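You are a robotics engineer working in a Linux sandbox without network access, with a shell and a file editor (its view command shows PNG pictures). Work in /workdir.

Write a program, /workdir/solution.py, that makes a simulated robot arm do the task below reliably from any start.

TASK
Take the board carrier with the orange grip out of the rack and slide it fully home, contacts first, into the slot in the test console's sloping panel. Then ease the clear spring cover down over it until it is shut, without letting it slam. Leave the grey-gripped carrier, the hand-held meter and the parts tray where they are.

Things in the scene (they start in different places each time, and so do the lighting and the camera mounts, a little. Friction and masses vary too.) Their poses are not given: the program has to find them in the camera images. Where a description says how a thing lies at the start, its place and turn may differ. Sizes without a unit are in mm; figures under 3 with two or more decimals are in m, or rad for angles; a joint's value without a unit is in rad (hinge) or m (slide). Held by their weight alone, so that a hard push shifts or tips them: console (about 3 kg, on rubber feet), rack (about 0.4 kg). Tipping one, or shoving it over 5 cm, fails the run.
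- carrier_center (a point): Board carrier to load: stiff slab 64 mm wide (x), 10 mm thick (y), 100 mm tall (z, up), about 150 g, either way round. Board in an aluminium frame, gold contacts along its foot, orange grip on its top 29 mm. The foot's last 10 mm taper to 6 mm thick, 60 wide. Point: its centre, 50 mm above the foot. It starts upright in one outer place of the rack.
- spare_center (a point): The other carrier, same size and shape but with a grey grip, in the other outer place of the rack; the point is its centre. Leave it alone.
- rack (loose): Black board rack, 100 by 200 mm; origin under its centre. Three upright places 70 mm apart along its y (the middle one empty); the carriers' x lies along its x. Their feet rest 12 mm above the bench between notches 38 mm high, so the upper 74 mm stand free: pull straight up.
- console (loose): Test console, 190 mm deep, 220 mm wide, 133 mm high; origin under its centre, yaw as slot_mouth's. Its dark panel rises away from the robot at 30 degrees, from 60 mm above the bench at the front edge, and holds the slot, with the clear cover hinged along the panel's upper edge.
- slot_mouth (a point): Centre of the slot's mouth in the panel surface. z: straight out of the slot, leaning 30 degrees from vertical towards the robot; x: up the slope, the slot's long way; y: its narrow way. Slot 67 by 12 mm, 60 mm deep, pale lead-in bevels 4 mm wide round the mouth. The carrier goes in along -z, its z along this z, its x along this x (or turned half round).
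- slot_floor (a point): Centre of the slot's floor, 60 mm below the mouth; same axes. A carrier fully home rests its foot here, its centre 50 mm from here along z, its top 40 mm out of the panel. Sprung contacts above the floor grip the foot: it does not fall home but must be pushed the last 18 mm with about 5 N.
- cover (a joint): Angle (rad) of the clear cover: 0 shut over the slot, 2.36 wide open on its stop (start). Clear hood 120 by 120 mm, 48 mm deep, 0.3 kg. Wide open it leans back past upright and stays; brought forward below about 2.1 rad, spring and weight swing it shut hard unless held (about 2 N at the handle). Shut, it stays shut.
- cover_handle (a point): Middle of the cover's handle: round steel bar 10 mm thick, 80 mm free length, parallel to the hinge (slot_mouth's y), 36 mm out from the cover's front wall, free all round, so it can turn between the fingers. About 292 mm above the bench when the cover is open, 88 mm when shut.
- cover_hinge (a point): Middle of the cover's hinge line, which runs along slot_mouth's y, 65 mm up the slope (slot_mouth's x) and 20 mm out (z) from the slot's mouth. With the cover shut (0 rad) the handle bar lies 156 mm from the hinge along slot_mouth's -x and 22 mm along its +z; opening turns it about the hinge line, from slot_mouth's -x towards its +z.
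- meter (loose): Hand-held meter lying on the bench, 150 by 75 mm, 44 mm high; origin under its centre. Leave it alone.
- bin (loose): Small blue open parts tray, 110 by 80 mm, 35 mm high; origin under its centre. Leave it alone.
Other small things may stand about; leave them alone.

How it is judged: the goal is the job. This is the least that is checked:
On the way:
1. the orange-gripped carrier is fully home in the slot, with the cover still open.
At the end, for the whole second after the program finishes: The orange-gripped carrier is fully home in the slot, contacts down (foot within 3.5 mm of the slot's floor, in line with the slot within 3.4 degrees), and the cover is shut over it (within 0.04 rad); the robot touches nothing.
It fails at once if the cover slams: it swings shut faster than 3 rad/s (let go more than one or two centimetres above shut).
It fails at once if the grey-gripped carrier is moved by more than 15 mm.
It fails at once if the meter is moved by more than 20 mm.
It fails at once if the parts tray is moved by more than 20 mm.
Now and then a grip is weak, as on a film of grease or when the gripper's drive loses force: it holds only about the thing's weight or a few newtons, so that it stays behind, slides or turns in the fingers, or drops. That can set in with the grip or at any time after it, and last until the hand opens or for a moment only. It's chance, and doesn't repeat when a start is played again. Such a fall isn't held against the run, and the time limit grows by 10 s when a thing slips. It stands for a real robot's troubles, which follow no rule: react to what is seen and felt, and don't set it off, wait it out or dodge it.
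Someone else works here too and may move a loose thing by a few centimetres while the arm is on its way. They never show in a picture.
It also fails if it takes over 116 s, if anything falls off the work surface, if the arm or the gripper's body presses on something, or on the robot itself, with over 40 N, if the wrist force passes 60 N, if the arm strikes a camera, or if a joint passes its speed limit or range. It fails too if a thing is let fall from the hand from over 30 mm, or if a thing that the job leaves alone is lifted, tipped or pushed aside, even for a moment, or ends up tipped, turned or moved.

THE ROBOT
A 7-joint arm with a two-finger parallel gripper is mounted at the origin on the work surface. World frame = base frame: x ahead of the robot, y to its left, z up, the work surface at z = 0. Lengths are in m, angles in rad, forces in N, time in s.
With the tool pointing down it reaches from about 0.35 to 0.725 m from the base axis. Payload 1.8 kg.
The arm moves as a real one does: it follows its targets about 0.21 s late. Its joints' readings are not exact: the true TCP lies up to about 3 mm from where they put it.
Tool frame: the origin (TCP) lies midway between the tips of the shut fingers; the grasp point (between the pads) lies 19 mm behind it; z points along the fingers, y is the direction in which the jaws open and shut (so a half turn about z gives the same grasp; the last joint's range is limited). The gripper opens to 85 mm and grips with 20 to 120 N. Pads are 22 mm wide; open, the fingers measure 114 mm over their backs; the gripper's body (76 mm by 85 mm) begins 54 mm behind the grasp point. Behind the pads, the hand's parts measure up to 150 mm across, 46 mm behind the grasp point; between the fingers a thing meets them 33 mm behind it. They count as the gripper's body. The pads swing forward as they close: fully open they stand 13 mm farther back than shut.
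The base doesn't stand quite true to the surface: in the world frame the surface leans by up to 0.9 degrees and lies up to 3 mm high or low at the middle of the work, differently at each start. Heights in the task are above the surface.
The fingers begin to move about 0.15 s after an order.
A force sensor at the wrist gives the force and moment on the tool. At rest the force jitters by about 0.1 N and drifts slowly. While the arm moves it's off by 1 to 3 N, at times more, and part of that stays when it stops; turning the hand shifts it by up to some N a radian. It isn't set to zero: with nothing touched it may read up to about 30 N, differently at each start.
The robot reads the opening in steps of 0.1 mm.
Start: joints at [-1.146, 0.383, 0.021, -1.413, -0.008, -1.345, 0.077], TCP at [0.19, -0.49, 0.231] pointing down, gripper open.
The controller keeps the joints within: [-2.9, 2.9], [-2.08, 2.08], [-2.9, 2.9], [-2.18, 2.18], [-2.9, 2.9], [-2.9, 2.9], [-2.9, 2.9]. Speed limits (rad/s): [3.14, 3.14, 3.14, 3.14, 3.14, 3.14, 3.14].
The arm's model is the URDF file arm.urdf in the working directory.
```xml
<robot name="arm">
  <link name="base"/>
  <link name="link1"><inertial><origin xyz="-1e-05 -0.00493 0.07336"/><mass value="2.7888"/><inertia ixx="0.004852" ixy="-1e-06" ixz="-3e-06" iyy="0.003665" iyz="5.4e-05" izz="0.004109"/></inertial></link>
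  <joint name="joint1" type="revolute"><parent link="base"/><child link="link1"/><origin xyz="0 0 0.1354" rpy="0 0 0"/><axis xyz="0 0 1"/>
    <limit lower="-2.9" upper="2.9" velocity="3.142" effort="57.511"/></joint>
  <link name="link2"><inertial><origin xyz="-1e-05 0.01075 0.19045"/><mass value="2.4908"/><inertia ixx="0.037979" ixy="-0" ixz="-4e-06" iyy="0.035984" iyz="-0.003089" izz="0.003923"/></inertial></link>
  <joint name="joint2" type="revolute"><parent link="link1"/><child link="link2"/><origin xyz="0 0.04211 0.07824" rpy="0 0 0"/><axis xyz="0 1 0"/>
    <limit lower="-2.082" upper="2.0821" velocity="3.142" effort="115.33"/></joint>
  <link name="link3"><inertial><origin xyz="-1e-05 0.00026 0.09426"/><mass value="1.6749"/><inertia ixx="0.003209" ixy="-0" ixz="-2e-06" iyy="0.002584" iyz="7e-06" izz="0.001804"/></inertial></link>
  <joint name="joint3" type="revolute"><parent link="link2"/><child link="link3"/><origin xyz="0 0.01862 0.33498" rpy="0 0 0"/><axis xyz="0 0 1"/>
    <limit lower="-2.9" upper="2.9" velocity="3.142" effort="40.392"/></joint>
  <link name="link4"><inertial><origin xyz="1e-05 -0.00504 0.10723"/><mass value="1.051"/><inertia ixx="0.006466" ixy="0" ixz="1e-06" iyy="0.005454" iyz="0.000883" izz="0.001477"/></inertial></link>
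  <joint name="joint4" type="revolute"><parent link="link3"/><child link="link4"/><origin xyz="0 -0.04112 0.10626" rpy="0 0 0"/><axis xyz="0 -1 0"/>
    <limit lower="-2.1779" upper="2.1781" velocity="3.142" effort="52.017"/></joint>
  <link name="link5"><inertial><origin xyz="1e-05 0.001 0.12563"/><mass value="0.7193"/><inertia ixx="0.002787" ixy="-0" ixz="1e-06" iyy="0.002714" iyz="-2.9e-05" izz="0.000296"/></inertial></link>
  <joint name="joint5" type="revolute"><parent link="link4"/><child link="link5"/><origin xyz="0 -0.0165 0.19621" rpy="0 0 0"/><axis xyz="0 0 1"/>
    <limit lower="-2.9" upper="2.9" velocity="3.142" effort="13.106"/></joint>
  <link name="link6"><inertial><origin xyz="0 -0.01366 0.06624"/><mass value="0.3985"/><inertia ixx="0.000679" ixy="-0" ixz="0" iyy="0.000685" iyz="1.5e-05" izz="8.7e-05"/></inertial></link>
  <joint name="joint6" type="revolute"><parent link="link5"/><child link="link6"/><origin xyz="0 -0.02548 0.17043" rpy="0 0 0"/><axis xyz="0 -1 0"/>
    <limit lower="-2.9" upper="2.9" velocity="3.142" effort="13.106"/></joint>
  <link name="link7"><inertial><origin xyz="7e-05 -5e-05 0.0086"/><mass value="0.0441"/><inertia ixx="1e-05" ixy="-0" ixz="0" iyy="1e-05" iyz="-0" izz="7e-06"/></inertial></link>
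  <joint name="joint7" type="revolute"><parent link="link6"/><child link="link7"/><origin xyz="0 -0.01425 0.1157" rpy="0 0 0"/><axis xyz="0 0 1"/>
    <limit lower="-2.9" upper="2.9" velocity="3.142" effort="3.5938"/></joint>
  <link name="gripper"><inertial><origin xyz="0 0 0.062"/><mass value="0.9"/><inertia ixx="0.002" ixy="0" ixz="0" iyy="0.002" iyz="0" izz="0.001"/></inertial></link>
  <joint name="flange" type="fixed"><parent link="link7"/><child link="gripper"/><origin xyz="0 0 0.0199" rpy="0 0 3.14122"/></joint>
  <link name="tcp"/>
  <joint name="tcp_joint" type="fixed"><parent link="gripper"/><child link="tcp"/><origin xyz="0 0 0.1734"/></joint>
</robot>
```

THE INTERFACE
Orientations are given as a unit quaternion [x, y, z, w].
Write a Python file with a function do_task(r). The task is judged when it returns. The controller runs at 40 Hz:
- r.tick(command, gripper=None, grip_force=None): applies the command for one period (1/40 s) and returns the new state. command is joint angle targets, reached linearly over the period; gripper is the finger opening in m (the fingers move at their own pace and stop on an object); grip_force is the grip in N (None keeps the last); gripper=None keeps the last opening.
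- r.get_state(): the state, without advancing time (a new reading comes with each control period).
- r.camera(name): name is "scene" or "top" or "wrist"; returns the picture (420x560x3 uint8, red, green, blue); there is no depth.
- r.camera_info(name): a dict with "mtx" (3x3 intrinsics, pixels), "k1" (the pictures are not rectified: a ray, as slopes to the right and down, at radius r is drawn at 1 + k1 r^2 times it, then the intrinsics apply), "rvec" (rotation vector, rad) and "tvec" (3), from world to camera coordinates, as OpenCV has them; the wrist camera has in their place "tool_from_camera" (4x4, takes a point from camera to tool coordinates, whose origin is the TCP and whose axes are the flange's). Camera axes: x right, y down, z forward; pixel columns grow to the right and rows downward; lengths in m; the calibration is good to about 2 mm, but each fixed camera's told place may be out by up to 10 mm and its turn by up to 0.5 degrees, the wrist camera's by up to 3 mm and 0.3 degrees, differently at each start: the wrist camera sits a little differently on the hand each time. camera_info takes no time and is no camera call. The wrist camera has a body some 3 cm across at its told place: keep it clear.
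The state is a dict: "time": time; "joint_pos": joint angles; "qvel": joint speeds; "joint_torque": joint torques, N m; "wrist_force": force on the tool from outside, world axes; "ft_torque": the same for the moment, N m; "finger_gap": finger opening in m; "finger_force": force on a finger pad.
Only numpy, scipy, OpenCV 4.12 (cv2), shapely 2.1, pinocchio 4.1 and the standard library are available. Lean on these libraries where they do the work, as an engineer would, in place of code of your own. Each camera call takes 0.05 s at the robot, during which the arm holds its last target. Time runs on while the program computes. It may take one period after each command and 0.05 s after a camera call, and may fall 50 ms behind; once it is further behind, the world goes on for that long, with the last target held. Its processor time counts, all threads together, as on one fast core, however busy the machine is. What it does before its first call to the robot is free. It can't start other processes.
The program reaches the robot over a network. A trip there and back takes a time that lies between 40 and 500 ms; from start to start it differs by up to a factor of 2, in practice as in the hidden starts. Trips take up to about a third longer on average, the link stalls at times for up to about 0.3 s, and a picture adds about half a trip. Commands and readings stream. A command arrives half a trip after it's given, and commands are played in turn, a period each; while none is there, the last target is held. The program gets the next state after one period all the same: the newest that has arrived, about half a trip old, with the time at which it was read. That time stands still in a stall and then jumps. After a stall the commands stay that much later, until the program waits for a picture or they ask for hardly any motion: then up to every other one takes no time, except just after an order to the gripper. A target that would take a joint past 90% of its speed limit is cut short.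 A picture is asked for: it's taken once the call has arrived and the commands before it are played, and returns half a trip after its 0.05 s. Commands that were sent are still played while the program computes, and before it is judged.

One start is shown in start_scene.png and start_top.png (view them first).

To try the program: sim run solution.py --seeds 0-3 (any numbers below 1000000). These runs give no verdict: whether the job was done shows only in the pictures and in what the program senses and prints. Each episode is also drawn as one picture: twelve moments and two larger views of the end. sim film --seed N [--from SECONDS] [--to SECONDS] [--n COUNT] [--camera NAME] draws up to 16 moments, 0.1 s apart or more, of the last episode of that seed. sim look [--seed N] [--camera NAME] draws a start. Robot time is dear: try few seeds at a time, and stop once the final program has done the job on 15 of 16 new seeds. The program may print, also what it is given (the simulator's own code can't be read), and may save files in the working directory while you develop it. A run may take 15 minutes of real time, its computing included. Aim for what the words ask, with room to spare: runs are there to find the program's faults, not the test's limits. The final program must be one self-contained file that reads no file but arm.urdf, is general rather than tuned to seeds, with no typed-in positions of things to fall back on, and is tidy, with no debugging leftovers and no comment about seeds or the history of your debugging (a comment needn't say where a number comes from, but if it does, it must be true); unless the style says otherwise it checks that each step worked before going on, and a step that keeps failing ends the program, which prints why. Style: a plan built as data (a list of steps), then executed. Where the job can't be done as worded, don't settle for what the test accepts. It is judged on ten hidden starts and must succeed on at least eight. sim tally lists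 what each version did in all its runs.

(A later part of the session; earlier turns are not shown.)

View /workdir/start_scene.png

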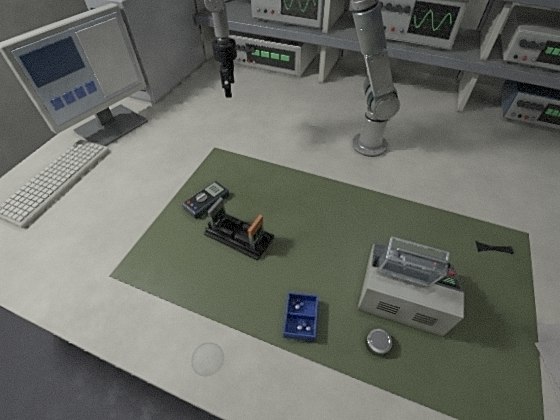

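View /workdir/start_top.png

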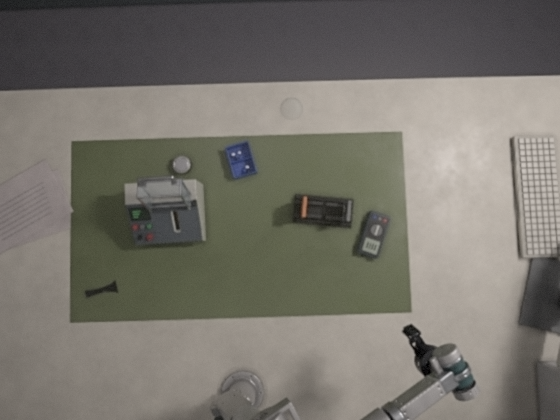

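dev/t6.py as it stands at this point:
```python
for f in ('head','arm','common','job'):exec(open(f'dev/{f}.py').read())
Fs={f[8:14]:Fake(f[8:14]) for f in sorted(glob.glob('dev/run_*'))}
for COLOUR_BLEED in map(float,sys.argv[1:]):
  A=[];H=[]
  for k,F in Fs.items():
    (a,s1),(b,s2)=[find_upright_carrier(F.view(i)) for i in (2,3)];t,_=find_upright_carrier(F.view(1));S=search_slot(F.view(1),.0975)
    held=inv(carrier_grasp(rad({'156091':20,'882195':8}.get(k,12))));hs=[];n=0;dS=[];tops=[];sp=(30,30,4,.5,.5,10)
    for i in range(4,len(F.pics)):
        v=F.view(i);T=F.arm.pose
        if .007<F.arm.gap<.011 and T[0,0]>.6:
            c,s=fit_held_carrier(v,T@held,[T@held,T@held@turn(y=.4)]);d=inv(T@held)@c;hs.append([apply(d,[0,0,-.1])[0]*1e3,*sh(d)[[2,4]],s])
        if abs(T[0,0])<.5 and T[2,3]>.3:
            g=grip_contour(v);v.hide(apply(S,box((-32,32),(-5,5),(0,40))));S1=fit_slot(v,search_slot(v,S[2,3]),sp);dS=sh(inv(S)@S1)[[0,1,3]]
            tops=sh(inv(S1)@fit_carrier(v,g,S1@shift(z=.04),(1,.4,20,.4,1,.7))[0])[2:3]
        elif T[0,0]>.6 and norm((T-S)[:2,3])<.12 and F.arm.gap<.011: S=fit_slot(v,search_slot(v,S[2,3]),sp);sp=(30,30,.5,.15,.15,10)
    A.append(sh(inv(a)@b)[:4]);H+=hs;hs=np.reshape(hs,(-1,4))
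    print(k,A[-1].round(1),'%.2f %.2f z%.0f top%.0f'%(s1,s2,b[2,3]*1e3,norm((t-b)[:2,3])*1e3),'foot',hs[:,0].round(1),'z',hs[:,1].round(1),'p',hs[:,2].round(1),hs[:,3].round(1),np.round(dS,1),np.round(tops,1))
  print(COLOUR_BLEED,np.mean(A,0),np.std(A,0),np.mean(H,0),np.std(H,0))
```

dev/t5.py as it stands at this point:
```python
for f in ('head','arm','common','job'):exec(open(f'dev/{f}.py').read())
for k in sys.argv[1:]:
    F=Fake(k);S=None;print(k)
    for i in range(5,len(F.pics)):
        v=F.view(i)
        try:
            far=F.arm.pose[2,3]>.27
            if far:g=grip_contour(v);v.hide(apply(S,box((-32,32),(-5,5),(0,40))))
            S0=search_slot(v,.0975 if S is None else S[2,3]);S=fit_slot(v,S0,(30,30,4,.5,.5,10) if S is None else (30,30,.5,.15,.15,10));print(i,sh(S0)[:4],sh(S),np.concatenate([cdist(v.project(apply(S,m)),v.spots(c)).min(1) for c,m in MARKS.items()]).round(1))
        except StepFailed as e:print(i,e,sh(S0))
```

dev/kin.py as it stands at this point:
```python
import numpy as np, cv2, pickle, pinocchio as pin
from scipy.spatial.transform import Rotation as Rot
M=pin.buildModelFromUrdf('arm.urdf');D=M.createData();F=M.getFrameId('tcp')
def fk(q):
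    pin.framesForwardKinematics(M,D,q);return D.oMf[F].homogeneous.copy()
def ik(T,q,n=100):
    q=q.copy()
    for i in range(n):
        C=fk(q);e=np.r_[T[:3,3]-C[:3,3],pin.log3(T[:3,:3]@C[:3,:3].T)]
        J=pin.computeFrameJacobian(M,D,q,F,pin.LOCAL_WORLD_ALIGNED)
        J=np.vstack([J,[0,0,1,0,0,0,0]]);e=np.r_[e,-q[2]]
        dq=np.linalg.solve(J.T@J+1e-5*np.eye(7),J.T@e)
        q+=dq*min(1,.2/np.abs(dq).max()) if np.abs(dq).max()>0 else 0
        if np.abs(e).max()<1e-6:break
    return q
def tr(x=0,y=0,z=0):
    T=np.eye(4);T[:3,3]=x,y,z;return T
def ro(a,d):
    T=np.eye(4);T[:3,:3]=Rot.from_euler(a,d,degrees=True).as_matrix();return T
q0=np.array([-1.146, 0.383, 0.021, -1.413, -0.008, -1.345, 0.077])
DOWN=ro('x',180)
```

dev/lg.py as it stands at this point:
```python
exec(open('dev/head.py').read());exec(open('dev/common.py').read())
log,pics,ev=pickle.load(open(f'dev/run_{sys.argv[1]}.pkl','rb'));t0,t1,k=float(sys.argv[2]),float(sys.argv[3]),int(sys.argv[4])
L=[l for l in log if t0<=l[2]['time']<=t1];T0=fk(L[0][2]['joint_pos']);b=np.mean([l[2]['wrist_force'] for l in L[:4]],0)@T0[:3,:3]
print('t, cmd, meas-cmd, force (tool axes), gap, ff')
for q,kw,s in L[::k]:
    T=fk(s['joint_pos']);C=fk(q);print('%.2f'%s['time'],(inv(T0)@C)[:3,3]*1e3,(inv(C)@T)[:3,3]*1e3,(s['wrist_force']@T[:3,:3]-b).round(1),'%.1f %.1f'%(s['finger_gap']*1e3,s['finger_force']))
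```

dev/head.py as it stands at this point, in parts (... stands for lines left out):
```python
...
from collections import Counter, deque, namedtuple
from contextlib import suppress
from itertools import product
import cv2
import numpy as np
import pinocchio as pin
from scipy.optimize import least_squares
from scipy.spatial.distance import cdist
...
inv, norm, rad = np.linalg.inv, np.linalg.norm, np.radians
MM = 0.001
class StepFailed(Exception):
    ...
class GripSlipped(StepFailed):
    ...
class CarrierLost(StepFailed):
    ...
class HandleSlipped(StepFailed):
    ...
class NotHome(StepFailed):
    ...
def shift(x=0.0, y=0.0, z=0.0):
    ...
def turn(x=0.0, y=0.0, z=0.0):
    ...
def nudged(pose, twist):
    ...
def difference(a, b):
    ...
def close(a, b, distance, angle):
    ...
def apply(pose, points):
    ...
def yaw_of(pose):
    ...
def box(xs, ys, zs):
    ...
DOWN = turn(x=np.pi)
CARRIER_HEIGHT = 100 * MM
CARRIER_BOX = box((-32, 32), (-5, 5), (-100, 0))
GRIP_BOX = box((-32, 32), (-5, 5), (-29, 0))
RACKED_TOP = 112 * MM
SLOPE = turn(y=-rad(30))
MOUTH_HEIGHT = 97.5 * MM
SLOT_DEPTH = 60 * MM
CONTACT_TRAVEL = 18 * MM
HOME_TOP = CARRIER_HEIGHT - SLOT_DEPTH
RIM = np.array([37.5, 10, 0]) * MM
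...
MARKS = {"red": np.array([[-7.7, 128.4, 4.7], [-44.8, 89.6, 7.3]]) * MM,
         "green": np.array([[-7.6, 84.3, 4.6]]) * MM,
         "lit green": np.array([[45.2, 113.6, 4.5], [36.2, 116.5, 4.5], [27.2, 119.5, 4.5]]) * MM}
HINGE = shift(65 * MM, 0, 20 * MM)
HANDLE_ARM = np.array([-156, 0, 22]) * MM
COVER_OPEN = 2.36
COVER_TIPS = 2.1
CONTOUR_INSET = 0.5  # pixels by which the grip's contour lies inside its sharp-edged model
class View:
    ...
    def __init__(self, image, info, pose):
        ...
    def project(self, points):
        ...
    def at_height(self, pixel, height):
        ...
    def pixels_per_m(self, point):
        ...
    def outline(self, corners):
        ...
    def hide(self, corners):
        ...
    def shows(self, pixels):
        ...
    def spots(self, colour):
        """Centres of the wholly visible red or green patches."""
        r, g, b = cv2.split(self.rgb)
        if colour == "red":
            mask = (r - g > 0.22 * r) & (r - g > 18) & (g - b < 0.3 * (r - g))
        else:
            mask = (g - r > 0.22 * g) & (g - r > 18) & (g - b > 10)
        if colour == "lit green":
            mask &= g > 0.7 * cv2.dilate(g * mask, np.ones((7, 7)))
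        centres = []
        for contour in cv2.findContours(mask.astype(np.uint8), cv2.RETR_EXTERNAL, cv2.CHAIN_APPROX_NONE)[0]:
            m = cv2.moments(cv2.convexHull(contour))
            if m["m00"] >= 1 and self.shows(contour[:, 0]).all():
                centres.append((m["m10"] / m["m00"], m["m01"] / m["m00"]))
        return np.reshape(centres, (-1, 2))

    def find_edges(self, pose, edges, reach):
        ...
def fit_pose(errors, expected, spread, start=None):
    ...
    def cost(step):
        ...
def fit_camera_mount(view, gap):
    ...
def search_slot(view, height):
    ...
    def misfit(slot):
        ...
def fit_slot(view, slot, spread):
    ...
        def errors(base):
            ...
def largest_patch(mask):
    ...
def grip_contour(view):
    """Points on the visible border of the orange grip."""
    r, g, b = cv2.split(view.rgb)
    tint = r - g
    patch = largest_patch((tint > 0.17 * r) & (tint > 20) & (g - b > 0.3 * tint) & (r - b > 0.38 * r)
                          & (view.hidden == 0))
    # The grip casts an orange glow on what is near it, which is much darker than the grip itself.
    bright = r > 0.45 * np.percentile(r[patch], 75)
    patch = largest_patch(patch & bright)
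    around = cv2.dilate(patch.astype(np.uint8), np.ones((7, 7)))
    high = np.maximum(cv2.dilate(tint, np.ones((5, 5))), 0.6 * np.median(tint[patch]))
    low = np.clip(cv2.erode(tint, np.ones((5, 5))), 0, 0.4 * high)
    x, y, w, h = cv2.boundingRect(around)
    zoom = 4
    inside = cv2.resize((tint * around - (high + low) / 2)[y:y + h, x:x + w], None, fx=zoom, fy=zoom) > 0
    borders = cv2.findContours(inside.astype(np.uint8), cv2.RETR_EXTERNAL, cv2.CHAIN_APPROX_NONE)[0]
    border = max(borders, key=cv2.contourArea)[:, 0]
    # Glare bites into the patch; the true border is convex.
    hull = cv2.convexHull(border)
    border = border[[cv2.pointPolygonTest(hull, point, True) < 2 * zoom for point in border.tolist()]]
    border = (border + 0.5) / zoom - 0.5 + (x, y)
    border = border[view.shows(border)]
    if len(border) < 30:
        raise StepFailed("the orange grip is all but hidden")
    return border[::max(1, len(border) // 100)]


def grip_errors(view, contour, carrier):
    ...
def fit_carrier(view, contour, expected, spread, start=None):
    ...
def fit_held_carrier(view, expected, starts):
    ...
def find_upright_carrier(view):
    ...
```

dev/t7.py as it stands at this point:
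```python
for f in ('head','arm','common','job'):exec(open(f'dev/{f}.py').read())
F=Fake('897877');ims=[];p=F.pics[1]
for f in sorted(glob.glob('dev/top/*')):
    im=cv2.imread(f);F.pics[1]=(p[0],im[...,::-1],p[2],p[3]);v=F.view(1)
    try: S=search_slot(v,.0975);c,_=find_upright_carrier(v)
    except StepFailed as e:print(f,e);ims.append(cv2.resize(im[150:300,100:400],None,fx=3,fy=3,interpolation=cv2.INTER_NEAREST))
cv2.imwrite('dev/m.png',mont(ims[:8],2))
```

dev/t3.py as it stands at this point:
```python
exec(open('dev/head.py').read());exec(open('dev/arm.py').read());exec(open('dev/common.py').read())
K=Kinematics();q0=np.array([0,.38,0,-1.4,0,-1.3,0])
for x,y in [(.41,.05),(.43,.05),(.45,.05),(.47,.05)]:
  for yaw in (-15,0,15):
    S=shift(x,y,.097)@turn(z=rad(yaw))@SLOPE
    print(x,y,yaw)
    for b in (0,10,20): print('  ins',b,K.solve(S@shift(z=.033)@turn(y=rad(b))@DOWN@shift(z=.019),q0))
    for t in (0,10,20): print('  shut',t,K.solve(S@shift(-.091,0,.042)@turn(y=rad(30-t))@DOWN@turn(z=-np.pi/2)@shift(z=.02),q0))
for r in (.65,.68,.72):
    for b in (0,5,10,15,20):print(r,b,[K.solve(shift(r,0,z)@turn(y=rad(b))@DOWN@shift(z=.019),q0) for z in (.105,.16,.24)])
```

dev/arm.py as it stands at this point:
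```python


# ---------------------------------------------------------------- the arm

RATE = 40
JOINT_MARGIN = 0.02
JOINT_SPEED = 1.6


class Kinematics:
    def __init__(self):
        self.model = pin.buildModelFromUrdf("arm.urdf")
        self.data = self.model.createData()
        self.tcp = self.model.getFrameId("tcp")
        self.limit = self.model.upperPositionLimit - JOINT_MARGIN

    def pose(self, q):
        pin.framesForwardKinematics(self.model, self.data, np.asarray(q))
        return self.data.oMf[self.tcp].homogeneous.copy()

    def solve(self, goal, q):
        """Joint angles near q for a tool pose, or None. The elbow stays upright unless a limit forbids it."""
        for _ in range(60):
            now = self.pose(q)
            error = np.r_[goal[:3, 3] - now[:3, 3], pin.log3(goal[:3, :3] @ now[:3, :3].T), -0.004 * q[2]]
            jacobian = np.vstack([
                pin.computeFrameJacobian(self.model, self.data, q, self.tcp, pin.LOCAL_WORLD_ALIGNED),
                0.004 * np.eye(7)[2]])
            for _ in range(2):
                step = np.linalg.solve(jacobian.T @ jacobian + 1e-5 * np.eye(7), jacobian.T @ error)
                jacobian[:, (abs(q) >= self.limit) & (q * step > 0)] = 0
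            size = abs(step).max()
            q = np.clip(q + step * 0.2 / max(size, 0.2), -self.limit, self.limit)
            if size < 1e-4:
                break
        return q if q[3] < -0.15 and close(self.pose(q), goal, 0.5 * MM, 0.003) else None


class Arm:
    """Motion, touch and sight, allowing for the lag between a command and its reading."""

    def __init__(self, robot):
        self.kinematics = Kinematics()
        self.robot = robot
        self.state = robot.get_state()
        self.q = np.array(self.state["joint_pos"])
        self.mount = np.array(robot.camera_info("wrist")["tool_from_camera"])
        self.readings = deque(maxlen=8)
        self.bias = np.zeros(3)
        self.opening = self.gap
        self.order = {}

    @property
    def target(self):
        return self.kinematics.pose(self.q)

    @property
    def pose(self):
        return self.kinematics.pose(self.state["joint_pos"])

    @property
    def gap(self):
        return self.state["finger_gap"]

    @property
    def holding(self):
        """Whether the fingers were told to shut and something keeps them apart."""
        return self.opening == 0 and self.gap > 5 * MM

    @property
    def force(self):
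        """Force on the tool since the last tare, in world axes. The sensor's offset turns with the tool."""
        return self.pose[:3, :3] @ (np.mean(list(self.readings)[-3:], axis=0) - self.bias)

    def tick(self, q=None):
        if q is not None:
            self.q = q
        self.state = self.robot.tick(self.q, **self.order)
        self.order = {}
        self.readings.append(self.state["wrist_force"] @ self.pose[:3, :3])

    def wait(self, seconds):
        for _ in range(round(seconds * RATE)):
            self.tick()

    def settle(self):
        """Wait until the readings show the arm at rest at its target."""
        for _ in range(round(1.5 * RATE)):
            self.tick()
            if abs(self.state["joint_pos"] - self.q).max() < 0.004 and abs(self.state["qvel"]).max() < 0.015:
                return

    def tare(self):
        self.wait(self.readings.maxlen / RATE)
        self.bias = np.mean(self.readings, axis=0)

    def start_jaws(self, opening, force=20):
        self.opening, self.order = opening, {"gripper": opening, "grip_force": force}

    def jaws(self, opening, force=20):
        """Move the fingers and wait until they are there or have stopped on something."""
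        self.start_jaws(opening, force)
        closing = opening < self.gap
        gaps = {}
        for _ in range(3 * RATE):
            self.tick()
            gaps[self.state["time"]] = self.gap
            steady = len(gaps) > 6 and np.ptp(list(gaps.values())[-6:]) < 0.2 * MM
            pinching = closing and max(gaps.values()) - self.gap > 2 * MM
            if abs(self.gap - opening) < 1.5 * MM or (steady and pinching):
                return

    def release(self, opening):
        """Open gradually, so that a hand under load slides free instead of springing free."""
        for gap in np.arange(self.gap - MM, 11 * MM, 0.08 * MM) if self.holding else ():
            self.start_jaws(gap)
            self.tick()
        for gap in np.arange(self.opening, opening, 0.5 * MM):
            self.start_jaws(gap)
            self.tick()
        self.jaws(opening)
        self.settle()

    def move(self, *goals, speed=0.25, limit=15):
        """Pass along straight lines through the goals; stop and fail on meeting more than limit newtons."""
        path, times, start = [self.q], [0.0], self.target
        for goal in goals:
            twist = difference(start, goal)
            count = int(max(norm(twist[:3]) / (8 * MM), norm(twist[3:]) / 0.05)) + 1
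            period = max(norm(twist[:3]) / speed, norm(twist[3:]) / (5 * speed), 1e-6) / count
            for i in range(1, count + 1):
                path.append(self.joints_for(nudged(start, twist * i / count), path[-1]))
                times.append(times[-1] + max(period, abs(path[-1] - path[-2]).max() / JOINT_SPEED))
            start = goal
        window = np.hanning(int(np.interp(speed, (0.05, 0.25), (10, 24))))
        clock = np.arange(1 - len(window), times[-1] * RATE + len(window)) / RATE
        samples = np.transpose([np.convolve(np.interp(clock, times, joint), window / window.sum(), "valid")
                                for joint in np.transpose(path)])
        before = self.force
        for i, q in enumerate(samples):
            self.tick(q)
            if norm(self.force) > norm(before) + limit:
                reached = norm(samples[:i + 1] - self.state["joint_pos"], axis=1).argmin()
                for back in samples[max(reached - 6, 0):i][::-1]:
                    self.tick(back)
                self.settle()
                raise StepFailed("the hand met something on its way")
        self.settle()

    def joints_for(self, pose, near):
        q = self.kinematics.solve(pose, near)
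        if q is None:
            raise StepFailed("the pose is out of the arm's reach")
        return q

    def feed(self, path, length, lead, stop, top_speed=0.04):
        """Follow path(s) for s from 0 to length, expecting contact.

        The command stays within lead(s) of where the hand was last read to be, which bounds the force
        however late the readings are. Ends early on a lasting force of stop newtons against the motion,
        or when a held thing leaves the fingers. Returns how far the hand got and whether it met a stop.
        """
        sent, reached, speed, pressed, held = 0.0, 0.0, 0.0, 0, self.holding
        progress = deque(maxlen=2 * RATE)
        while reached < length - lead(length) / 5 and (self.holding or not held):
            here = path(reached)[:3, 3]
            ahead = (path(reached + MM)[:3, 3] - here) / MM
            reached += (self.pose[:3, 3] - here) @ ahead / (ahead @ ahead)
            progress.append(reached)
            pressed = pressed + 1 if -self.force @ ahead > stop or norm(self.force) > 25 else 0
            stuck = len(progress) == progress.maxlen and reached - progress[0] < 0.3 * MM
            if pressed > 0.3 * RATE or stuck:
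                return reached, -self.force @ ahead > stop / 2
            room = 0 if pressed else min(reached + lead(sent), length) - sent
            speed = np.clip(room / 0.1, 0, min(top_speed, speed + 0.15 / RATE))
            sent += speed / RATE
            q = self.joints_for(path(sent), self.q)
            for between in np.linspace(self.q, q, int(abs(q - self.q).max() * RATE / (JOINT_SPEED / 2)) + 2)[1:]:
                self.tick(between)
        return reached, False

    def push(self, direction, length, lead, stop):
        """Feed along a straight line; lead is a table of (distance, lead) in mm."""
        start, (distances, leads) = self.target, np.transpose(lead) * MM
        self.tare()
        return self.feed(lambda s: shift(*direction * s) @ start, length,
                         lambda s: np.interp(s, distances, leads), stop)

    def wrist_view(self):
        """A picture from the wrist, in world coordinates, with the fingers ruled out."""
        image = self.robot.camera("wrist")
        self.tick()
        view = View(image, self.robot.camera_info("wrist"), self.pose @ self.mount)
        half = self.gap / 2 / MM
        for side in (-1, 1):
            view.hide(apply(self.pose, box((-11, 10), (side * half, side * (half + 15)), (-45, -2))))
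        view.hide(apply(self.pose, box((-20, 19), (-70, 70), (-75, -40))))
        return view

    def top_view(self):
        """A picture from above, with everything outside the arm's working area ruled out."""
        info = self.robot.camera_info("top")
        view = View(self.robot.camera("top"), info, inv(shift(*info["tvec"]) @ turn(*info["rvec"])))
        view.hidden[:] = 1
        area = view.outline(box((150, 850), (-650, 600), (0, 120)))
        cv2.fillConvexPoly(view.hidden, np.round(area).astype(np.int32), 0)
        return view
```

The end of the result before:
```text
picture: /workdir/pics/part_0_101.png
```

```bash
cd /workdir; python3 - <<'E'
exec(open('dev/sub.py').read())
between('dev/head.py','        if colour == "red":','        if colour == "lit green"','''        tint = r - g - abs(g - b) if colour == "red" else g - np.maximum(r, b)
        tint = cv2.morphologyEx(np.maximum(tint, 0), cv2.MORPH_TOPHAT, np.ones((45, 45)))
        mask = (tint > 12) & (tint > 0.45 * cv2.dilate(tint, np.ones((15, 15))))
''')
sub('dev/head.py',("(g - b > 0.3 * tint) & (r - b > 0.38 * r)","(g - b > 0.15 * tint) & (r - b > 0.33 * r)"),
('m["m00"] >= 1 and','m["m00"] >= 2 and'))
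E
cat > dev/t7.py <<'E'
for f in ('head','arm','common','job'):exec(open(f'dev/{f}.py').read())
F=Fake('897877');ims=[];p=F.pics[1];R=[]
for f in sorted(glob.glob('dev/top/*')):
    im=cv2.imread(f);F.pics[1]=(p[0],im[...,::-1].copy(),p[2],p[3]);v=F.view(1)
    try: t=time.time();S=search_slot(v,.0975);c,_=find_upright_carrier(v);t=time.time()-t
    except StepFailed as e:print(f,e);continue
    r,g,b=cv2.split(v.rgb);pk=lambda a,P:[a[int(y)-1:int(y)+3,int(x)-1:int(x)+3].max() for x,y in v.project(apply(S,P))]
    x,y=v.project(apply(c,[0,0,0]))[0].round().astype(int)
    mis=np.minimum(np.concatenate([cdist(v.project(apply(S,m)),v.spots(k)).min(1) for k,m in MARKS.items()])/v.pixels_per_m(S[:3,3])*1e3,15).mean()
    R.append([*pk(r-g-abs(g-b),MARKS['red']),*pk(g-np.maximum(r,b),np.r_[MARKS['green'],MARKS['lit green'][1:2]]),((g-b)/(r-g+1e-3))[y,x],((r-b)/(r+1))[y,x],mis,len(v.spots('red')),len(v.spots('green')),t,*sh(S)[[0,1,3]],*sh(c)[[0,1,3]]])
    cv2.polylines(im,[v.outline(apply(S,box((-75,70),(-75,145),(0,0)))).round().astype(np.int32),v.outline(apply(c,box((-45,45),(-18,18),(0,0)))).round().astype(np.int32)],True,(0,255,255),1);ims.append(im[175:295,110:380])
R=np.array(R);np.save('dev/lay.npy',R[:,-6:]);print(R.min(0),R.max(0),sep='\n')
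cv2.imwrite('dev/m.png',mont(ims,8))
E
python3 dev/t7.py; python3 dev/t6.py 0 | cut -c1-48,120-; python3 dev/t5.py 882195 130008 453780 770241
```

View /workdir/dev/m.png

View /workdir/pics/part_0_101.png

```text
[  24.     23.     11.     24.      0.31    0.32    3.16    3.      1.      0.06  431.68  -31.75  -14.    375.03 -442.07  -32.46]
[ 54.    54.    24.    40.     0.58   0.49   6.06   4.     3.     0.09 618.19 256.69  12.   690.87  -0.7   37.97]
130008 [-0.   0.  -0.4 -0. ] 1.00 0.94 z113 top1.5 0.7 0.3 0.8] [1. 1. 1. 1. 1.] [ 0.7  1.2 -0. ] [39.2]
156091 [-0.1  0.1 -0.8 -0. ] 1.00 0.98 z112 top4 [0.8 0.8 1.  0.7] [ 0.4 -0.1 -0. ] [39.5]
189492 [-0.4 -0.1 -1.2  0.1] 1.00 0.98 z110 top1] [1. 1. 1. 1.] [3.  0.6 1.2] [39.5]
342283 [ 0.6 -0.1  1.6  0. ] 1.00 1.00 z109 top1.8 0.9 1.7 1.7] [1.  0.9 1.  1.  1. ] [-1.3 -0.1 -0.4] [39.2]
347412 [1.2 0.3 3.4 0.2] 1.00 0.98 z113 top8 foo-0.3 -0.3 -0.2] [1.  0.9 0.9 1.  0.7] [-0.6  1.  -0.1] [41.]
453780 [-0.3 -0.  -0.9  0. ] 0.98 0.99 z108 top1 1. 1. 1.] [-0.5  1.7 -0.2] [40.2]
504032 [-0.8 -1.3  1.5 -0.2] 1.00 0.84 z111 top9 0.5 0.8 0.2 0.  0.5] p [4.2 4.3 2.7 2.8 4.2 4.3 3.  2.8 3. ] [1.  1.  0.8 0.7 0.9 1.  0.9 0.7 0.9] [0.3 1.3 0.3] [40.5]
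517560 [-1.9 -0.5 -4.   0.1] 1.00 1.00 z110 top1.9 0.8 0.8 0.7] [0.9 0.7 0.4] [40.8]
581328 [-0.   1.5 -0.2  0.3] 1.00 0.98 z112 top60.8] [0.8 0.9 0.9 0.8] [-0.   0.4  0.2] [39.7]
672110 [ 0.4  0.5 -0.1  0. ] 1.00 0.95 z113 top1] [1. 1. 1. 1.] [ 0.4  1.6 -0.1] [40.6]
707785 [ 0.9 -0.2 -0.6  0.1] 0.99 0.96 z112 top2  0.9 0.9 0.6] [-0.6  0.7 -0.1] [38.9]
770241 [ 0.  -0.1 -1.2 -0. ] 1.00 1.00 z108 top91.1] [1. 1. 1. 1.] [ 0.3  0.5 -0. ] [40.2]
882195 [0.9 0.1 1.8 0.1] 1.00 1.00 z105 top5 foo -3.8 -4.5 -4.6 -3.9 -4.6 -4.6] [1.  0.8 0.7 0.7 0.8 0.8 0.8] [ 0.8 -0.2  0.4] [40.3]
897877 [ 0.  -0.2 -0.1 -0.2] 1.00 1.00 z115 top1.  0.7 1.1 1.1] [1. 1. 1. 1. 1.] [-0.7  0.7 -0.2] [41.1]
924858 [-0.7  0.2 -1.6  0.2] 1.00 0.98 z104 top80.1  0.3  0.3 -0. ] [1.  0.9 0.8 0.8 0.9] [0.7 0.3 0. ] [41.8]
960916 [ 0.5  0.1  1.5 -0. ] 1.00 1.00 z111 top89 0.9 0.8 0.8] [-0.7  1.1 -0.2] [39.4]
0.0 [ 0.02  0.03 -0.08  0.05] [0.74 0.54 1.67 0.
882195
Traceback (most recent call last):
  File "/workdir/dev/t5.py", line 9, in <module>
    S0=search_slot(v,.0975 if S is None else S[2,3]);S=fit_slot(v,S0,(30,30,4,.5,.5,10) if S is None else (30,30,.5,.15,.15,10));print(i,sh(S0)[:4],sh(S),np.concatenate([cdist(v.project(apply(S,m)),v.spots(c)).min(1) for c,m in MARKS.items()]).round(1))
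  File "<string>", line 251, in search_slot
StepFailed: nothing in sight matches the console's panel

During handling of the above exception, another exception occurred:

Traceback (most recent call last):
  File "/workdir/dev/t5.py", line 10, in <module>
    except StepFailed as e:print(i,e,sh(S0))
                                        ^^
NameError: name 'S0' is not defined. Did you mean: 'S'?
```

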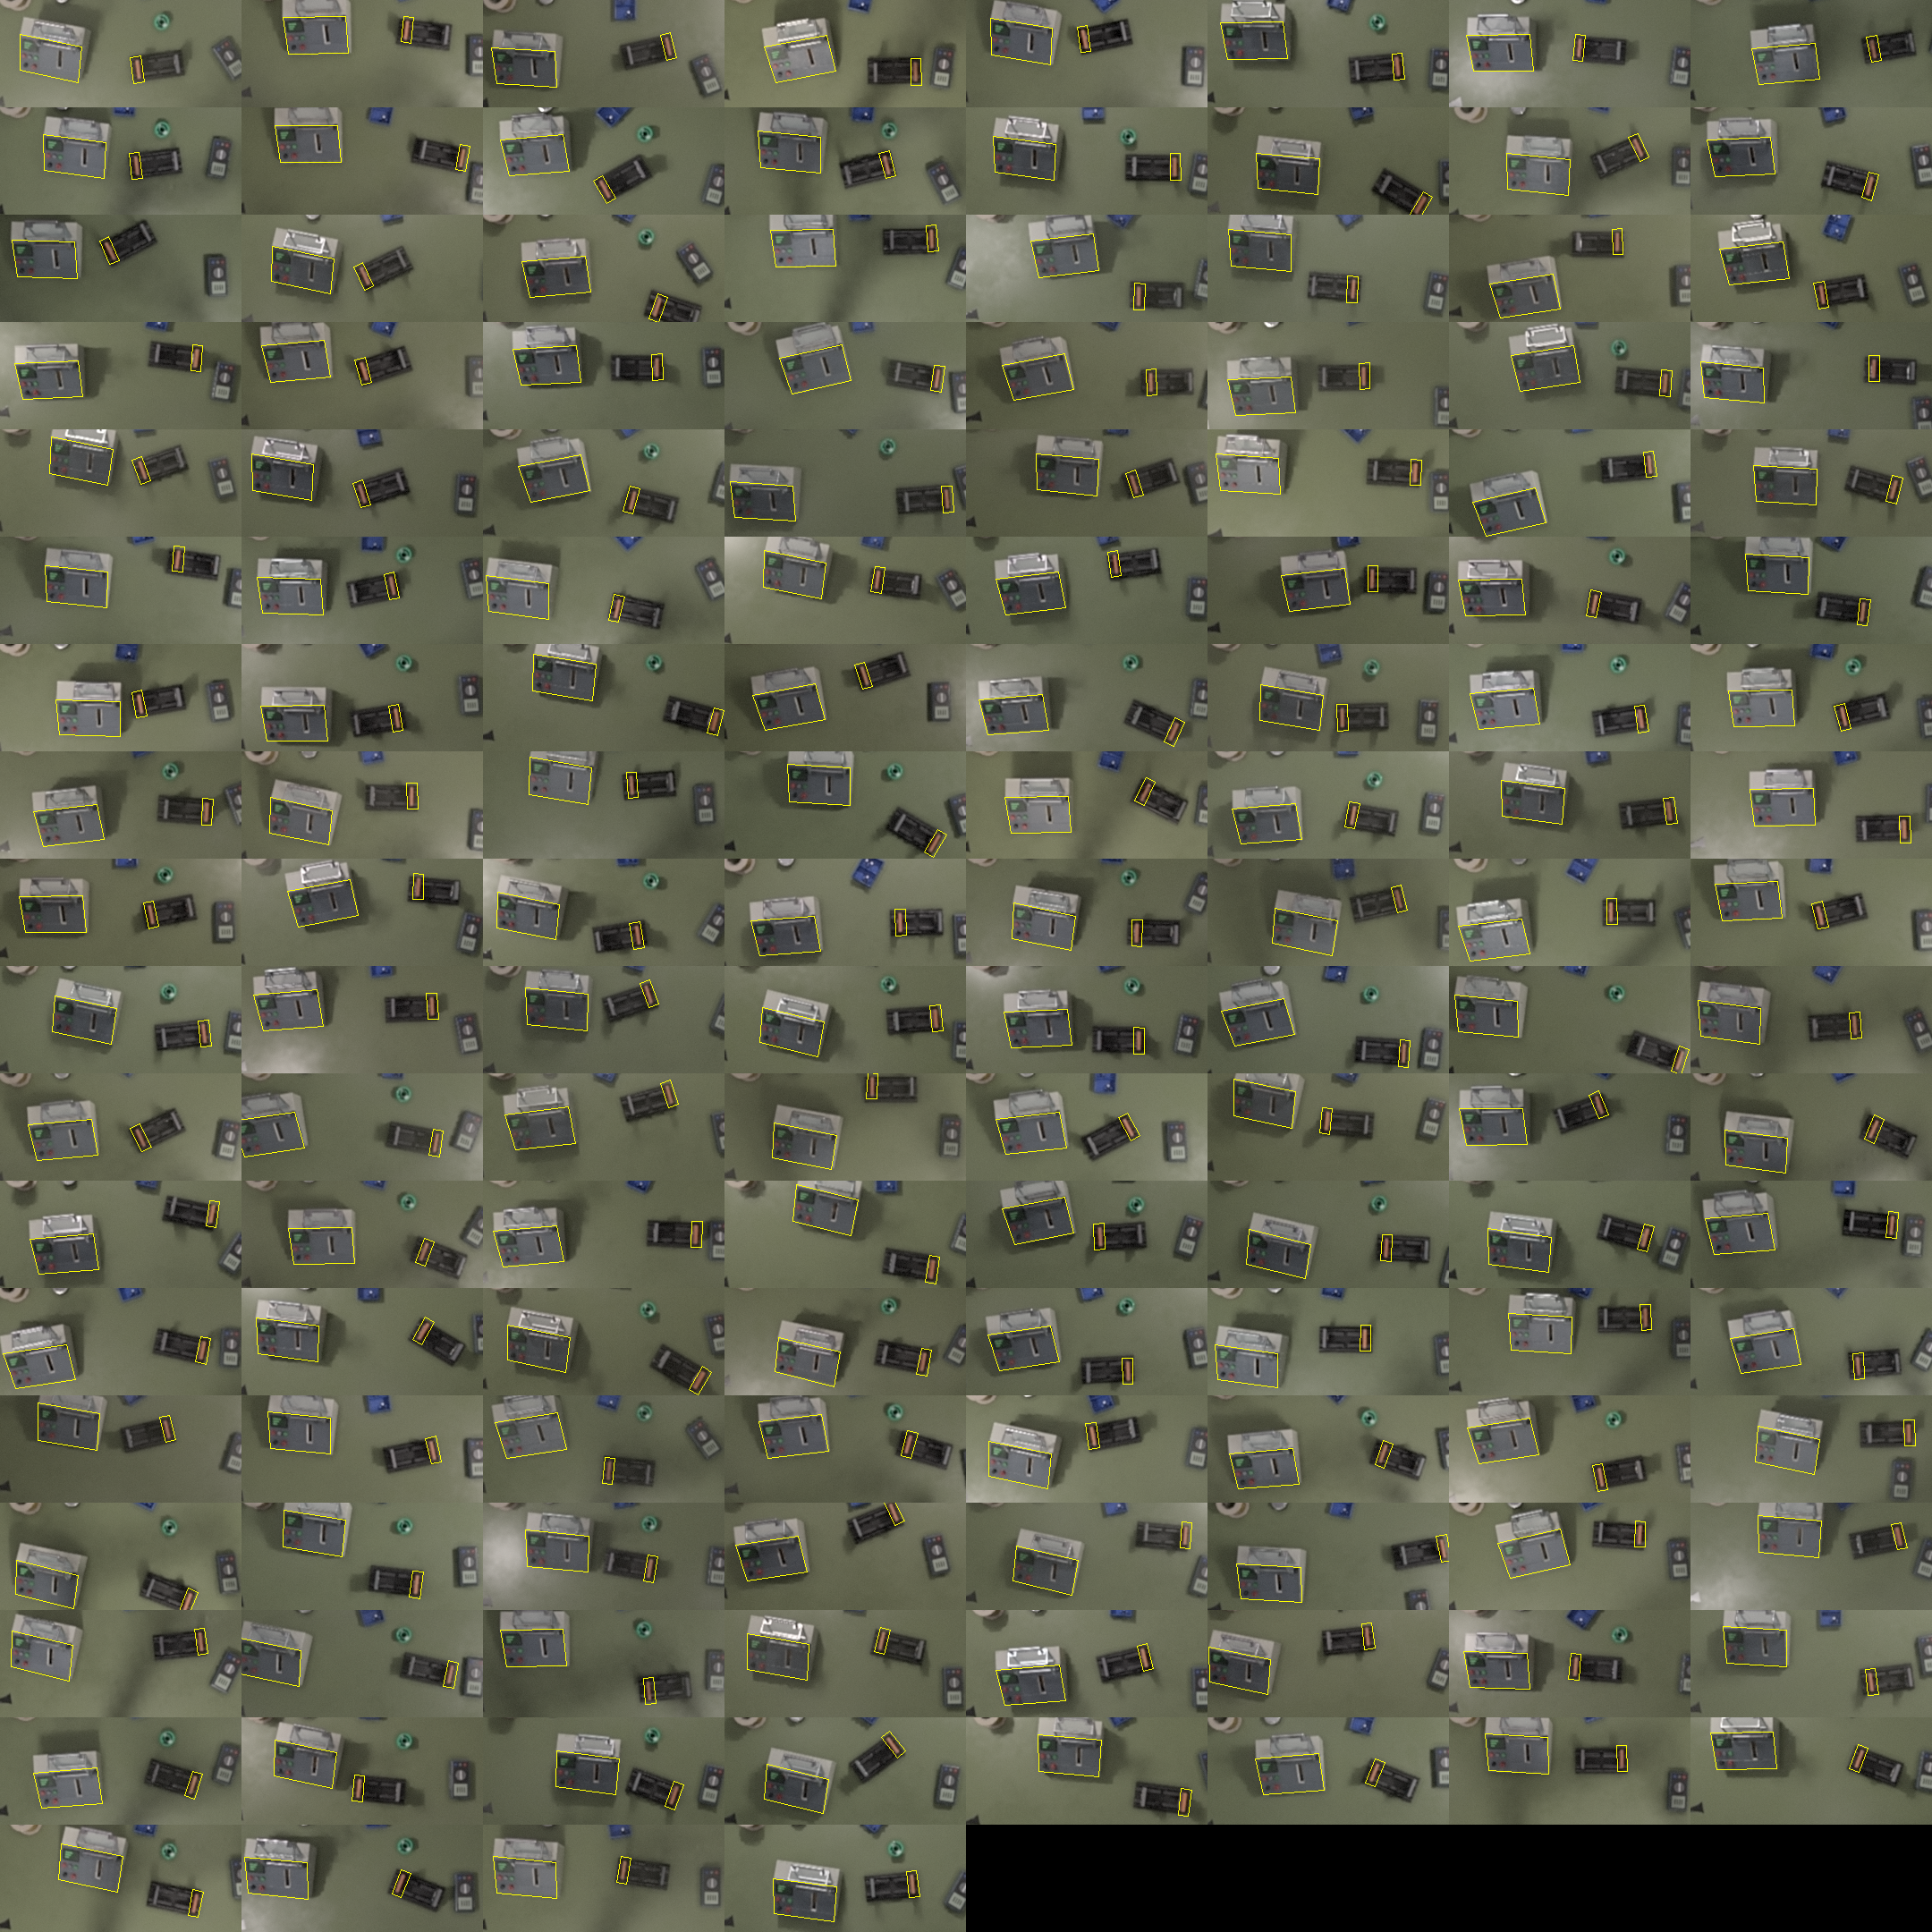

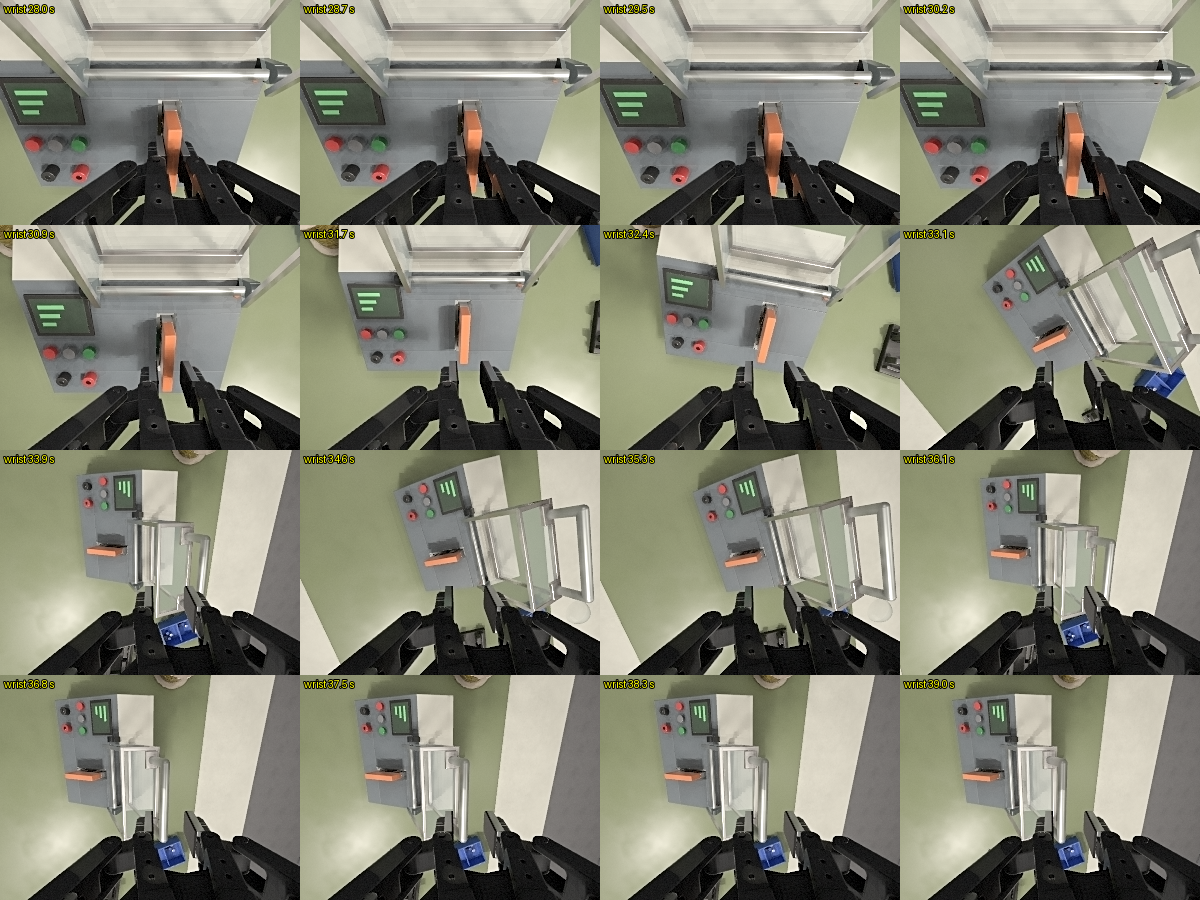

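```bash
cd /workdir; python3 - <<'E'
exec(open('dev/sub.py').read())
sub('dev/head.py',("r - b > 0.33 * r","r - b > 0.28 * r"))
sub('dev/arm.py',("        before = self.force\n","        before, origin = norm(self.force), self.pose\n"),
("norm(self.force) > norm(before) + limit:","norm(self.force) > before + limit + FORCE_PER_TURN * norm(difference(origin, self.pose)[3:]):"),
("JOINT_SPEED = 1.6\n","JOINT_SPEED = 1.6\nFORCE_PER_TURN = 6  # N by which the force reading may shift for each radian that the hand turns\n"))
E
python3 dev/t7.py; python3 dev/t5.py 189492 342283 517560 
cat > dev/t8.py <<'E'
for f in ('head','arm','common','job'):exec(open(f'dev/{f}.py').read())
ims=[]
for k,i in (('189492',8),('189492',9),('342283',10),('517560',8),('189492',5),('453780',8)):
    F=Fake(k);v=F.view(i);S=search_slot(v,.0975);c=v.project(apply(S,[0,.1,0]))[0];ims.append(crop(F.pics[i][1],c,np.r_[v.spots('red'),v.spots('green'),v.spots('lit green')],[],80,4))
cv2.imwrite('dev/m.png',mont(ims,3))
E
python3 dev/t8.py
cat > dev/t9.py <<'E'
for f in ('head','arm','common','job'):exec(open(f'dev/{f}.py').read())
from kin import q0
LOG=lambda *a:None
class R:
    def __init__(s):s.q=q0.copy();s.g=.085;s.t=0;s.v=0
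    def get_state(s):return dict(time=s.t,joint_pos=s.q,qvel=np.zeros(7),wrist_force=np.zeros(3),finger_gap=s.g,finger_force=50*(s.g<.0095))
    def camera_info(s,n):return dict(tool_from_camera=np.eye(4))
    def tick(s,q,gripper=None,grip_force=None):
        s.v=max(s.v,abs(q-s.q).max()*40);s.q=q;s.t+=.025
        if gripper is not None:s.g=max(gripper,.009)
        return s.get_state()
Arm.wrist_view=lambda s:None;Job.measure_hold=lambda s:None;Job.measure_top=lambda s,v:.04
rng=np.random.default_rng(0);out=[]
for L in np.load('dev/lay.npy'):
    S=shift(L[0]/1e3,L[1]/1e3,.0975)@turn(z=rad(L[2]))@SLOPE;C=shift(L[3]/1e3,L[4]/1e3,.112)@turn(z=rad(L[5]))
    d=S[:2,3]/norm(S[:2,3])*(.035 if norm(S[:2,3])>.55 else -.035);S2=shift(*d)@S
    find_upright_carrier=lambda v:(C,1)
    def ss(s,v):s.slot=S2;return True
    Job.sight_slot=ss;r=R();j=Job(r);j.slot=S;j.racked=C;j.arm.tare()
    for st in PLAN[2:8]+REMEDIES[NotHome][0]+PLAN[8:]:
        try:st.action(j)
        except (NotHome,HandleSlipped):pass
        except StepFailed as e:print(L,st.name,e);break
    out.append([np.degrees(j.lean),np.degrees(j.handle_lean(0)),r.v,(inv(S)@C)[1,3]*1e3])
out=np.array(out);print(np.unique(out[:,0].round(),return_counts=True),np.unique(out[:,1].round(),return_counts=True),out[:,2].max(),np.sort(out[:,3])[-5:])
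E
python3 dev/t9.py
```

View /workdir/dev/m.png

```text
[  24.     23.     11.     24.      0.31    0.32    3.16    3.      1.      0.05  431.68  -31.75  -14.    375.03 -442.07  -32.46]
[ 54.    54.    24.    40.     0.58   0.49   6.06   4.     3.     0.09 618.19 256.69  12.   690.87  -0.7   37.97]
189492
5 [583.48  28.12  97.5   -4.  ] [583.33  26.18 101.77  -3.9  -29.74   0.24] [0.3 0.6 0.4 0.4 0.2 0.3]
6 [583.35  26.79 101.77  -4.  ] [583.46  26.33 101.68  -3.92 -29.94   0.01] [0.9 0.8 0.9 0.8 0.4 0.6]
7 [579.04  27.35 101.68  -6.  ] [580.69  27.51 101.19  -5.47 -29.92  -0.04] [  1.3 112.5 117.9   0.2   0.1   0.2]
8 [584.13  27.85 101.19  -4.  ] [582.71  28.07 101.16  -4.81 -30.03  -0.02] [0.9 0.8 0.2 0.3 0.1 0.2]
9 [584.02  27.65 101.16  -4.  ] [584.03  27.77 101.37  -4.06 -29.98   0.03] [0.8 0.2 0.5 0.3 0.1 0.3]
342283
5 nothing in sight matches the console's panel [584.02  27.65 101.16  -4.   -30.     0.  ]
6 [549.35  60.76  97.5   10.  ] [551.79  60.65  98.91  10.91 -29.52   0.03] [0.6 1.3 0.7 0.6 0.3 0.7]
7 [550.3   59.51  98.91  10.  ] [551.95  60.27  98.91  10.93 -29.94  -0.  ] [0.3 0.5 0.7 2.  1.1 1.2]
8 [550.64  59.51  98.91  10.  ] [552.64  60.44  98.47  10.99 -29.95  -0.08] [  0.2 111.2 114.4   2.6   1.7   1.5]
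9 [550.37  59.5   98.47  10.  ] [551.87  60.15  98.77  10.96 -29.94  -0.01] [0.1 0.4 0.7 1.8 1.5 1. ]
10 [550.25  59.19  98.77  10.  ] [550.93  60.04  98.8   10.36 -29.96   0.  ] [0.5 0.5 0.1 1.4 1.3 1. ]
11 [554.23  61.31  98.8   12.  ] [552.2   60.62  98.88  10.58 -29.93  -0.02] [1.4 0.8 1.2 0.4 0.2 0.2]
12 the console's panel is not in sight [554.23  61.31  98.8   12.   -30.    -0.  ]
13 [550.56  58.91  98.88  10.  ] [552.09  59.84  98.08  10.88 -29.96  -0.13] [93.9  0.2  0.5  1.1  0.9  0.9]
517560
5 [468.8 161.8  97.5  -4. ] [468.25 161.62  99.16  -3.88 -29.81  -0.61] [0.1 0.3 0.5 0.  0.1 0.1]
6 [468.98 161.1   99.16  -4.  ] [468.25 161.9   98.42  -4.21 -29.96  -0.15] [0.5 0.2 0.5 0.7 0.3 0.2]
7 [469.64 161.5   98.42  -4.  ] [468.94 162.16  97.82  -4.17 -30.    -0.14] [  0.2 112.8  53.7   0.3   0.3   0.2]
8 [469.34 163.37  97.82  -4.  ] [469.49 163.33  98.12  -3.95 -29.97  -0.01] [0.  0.4 0.6 0.3 0.3 0.1]
9 [469.47 162.68  98.12  -4.  ] [469.53 162.89  98.14  -3.97 -29.97  -0.02] [0.2 0.6 0.6 0.2 0.2 0.1]
(array([ 0.,  4.,  8., 12., 16., 20.]), array([  2,   1,   8, 113,  14,   2])) (array([ 4.,  8., 12., 16., 20.]), array([ 1,  9, 44,  9, 77])) 1.6000000000000103 [-166.62 -165.98 -160.65 -151.46 -140.67]
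```

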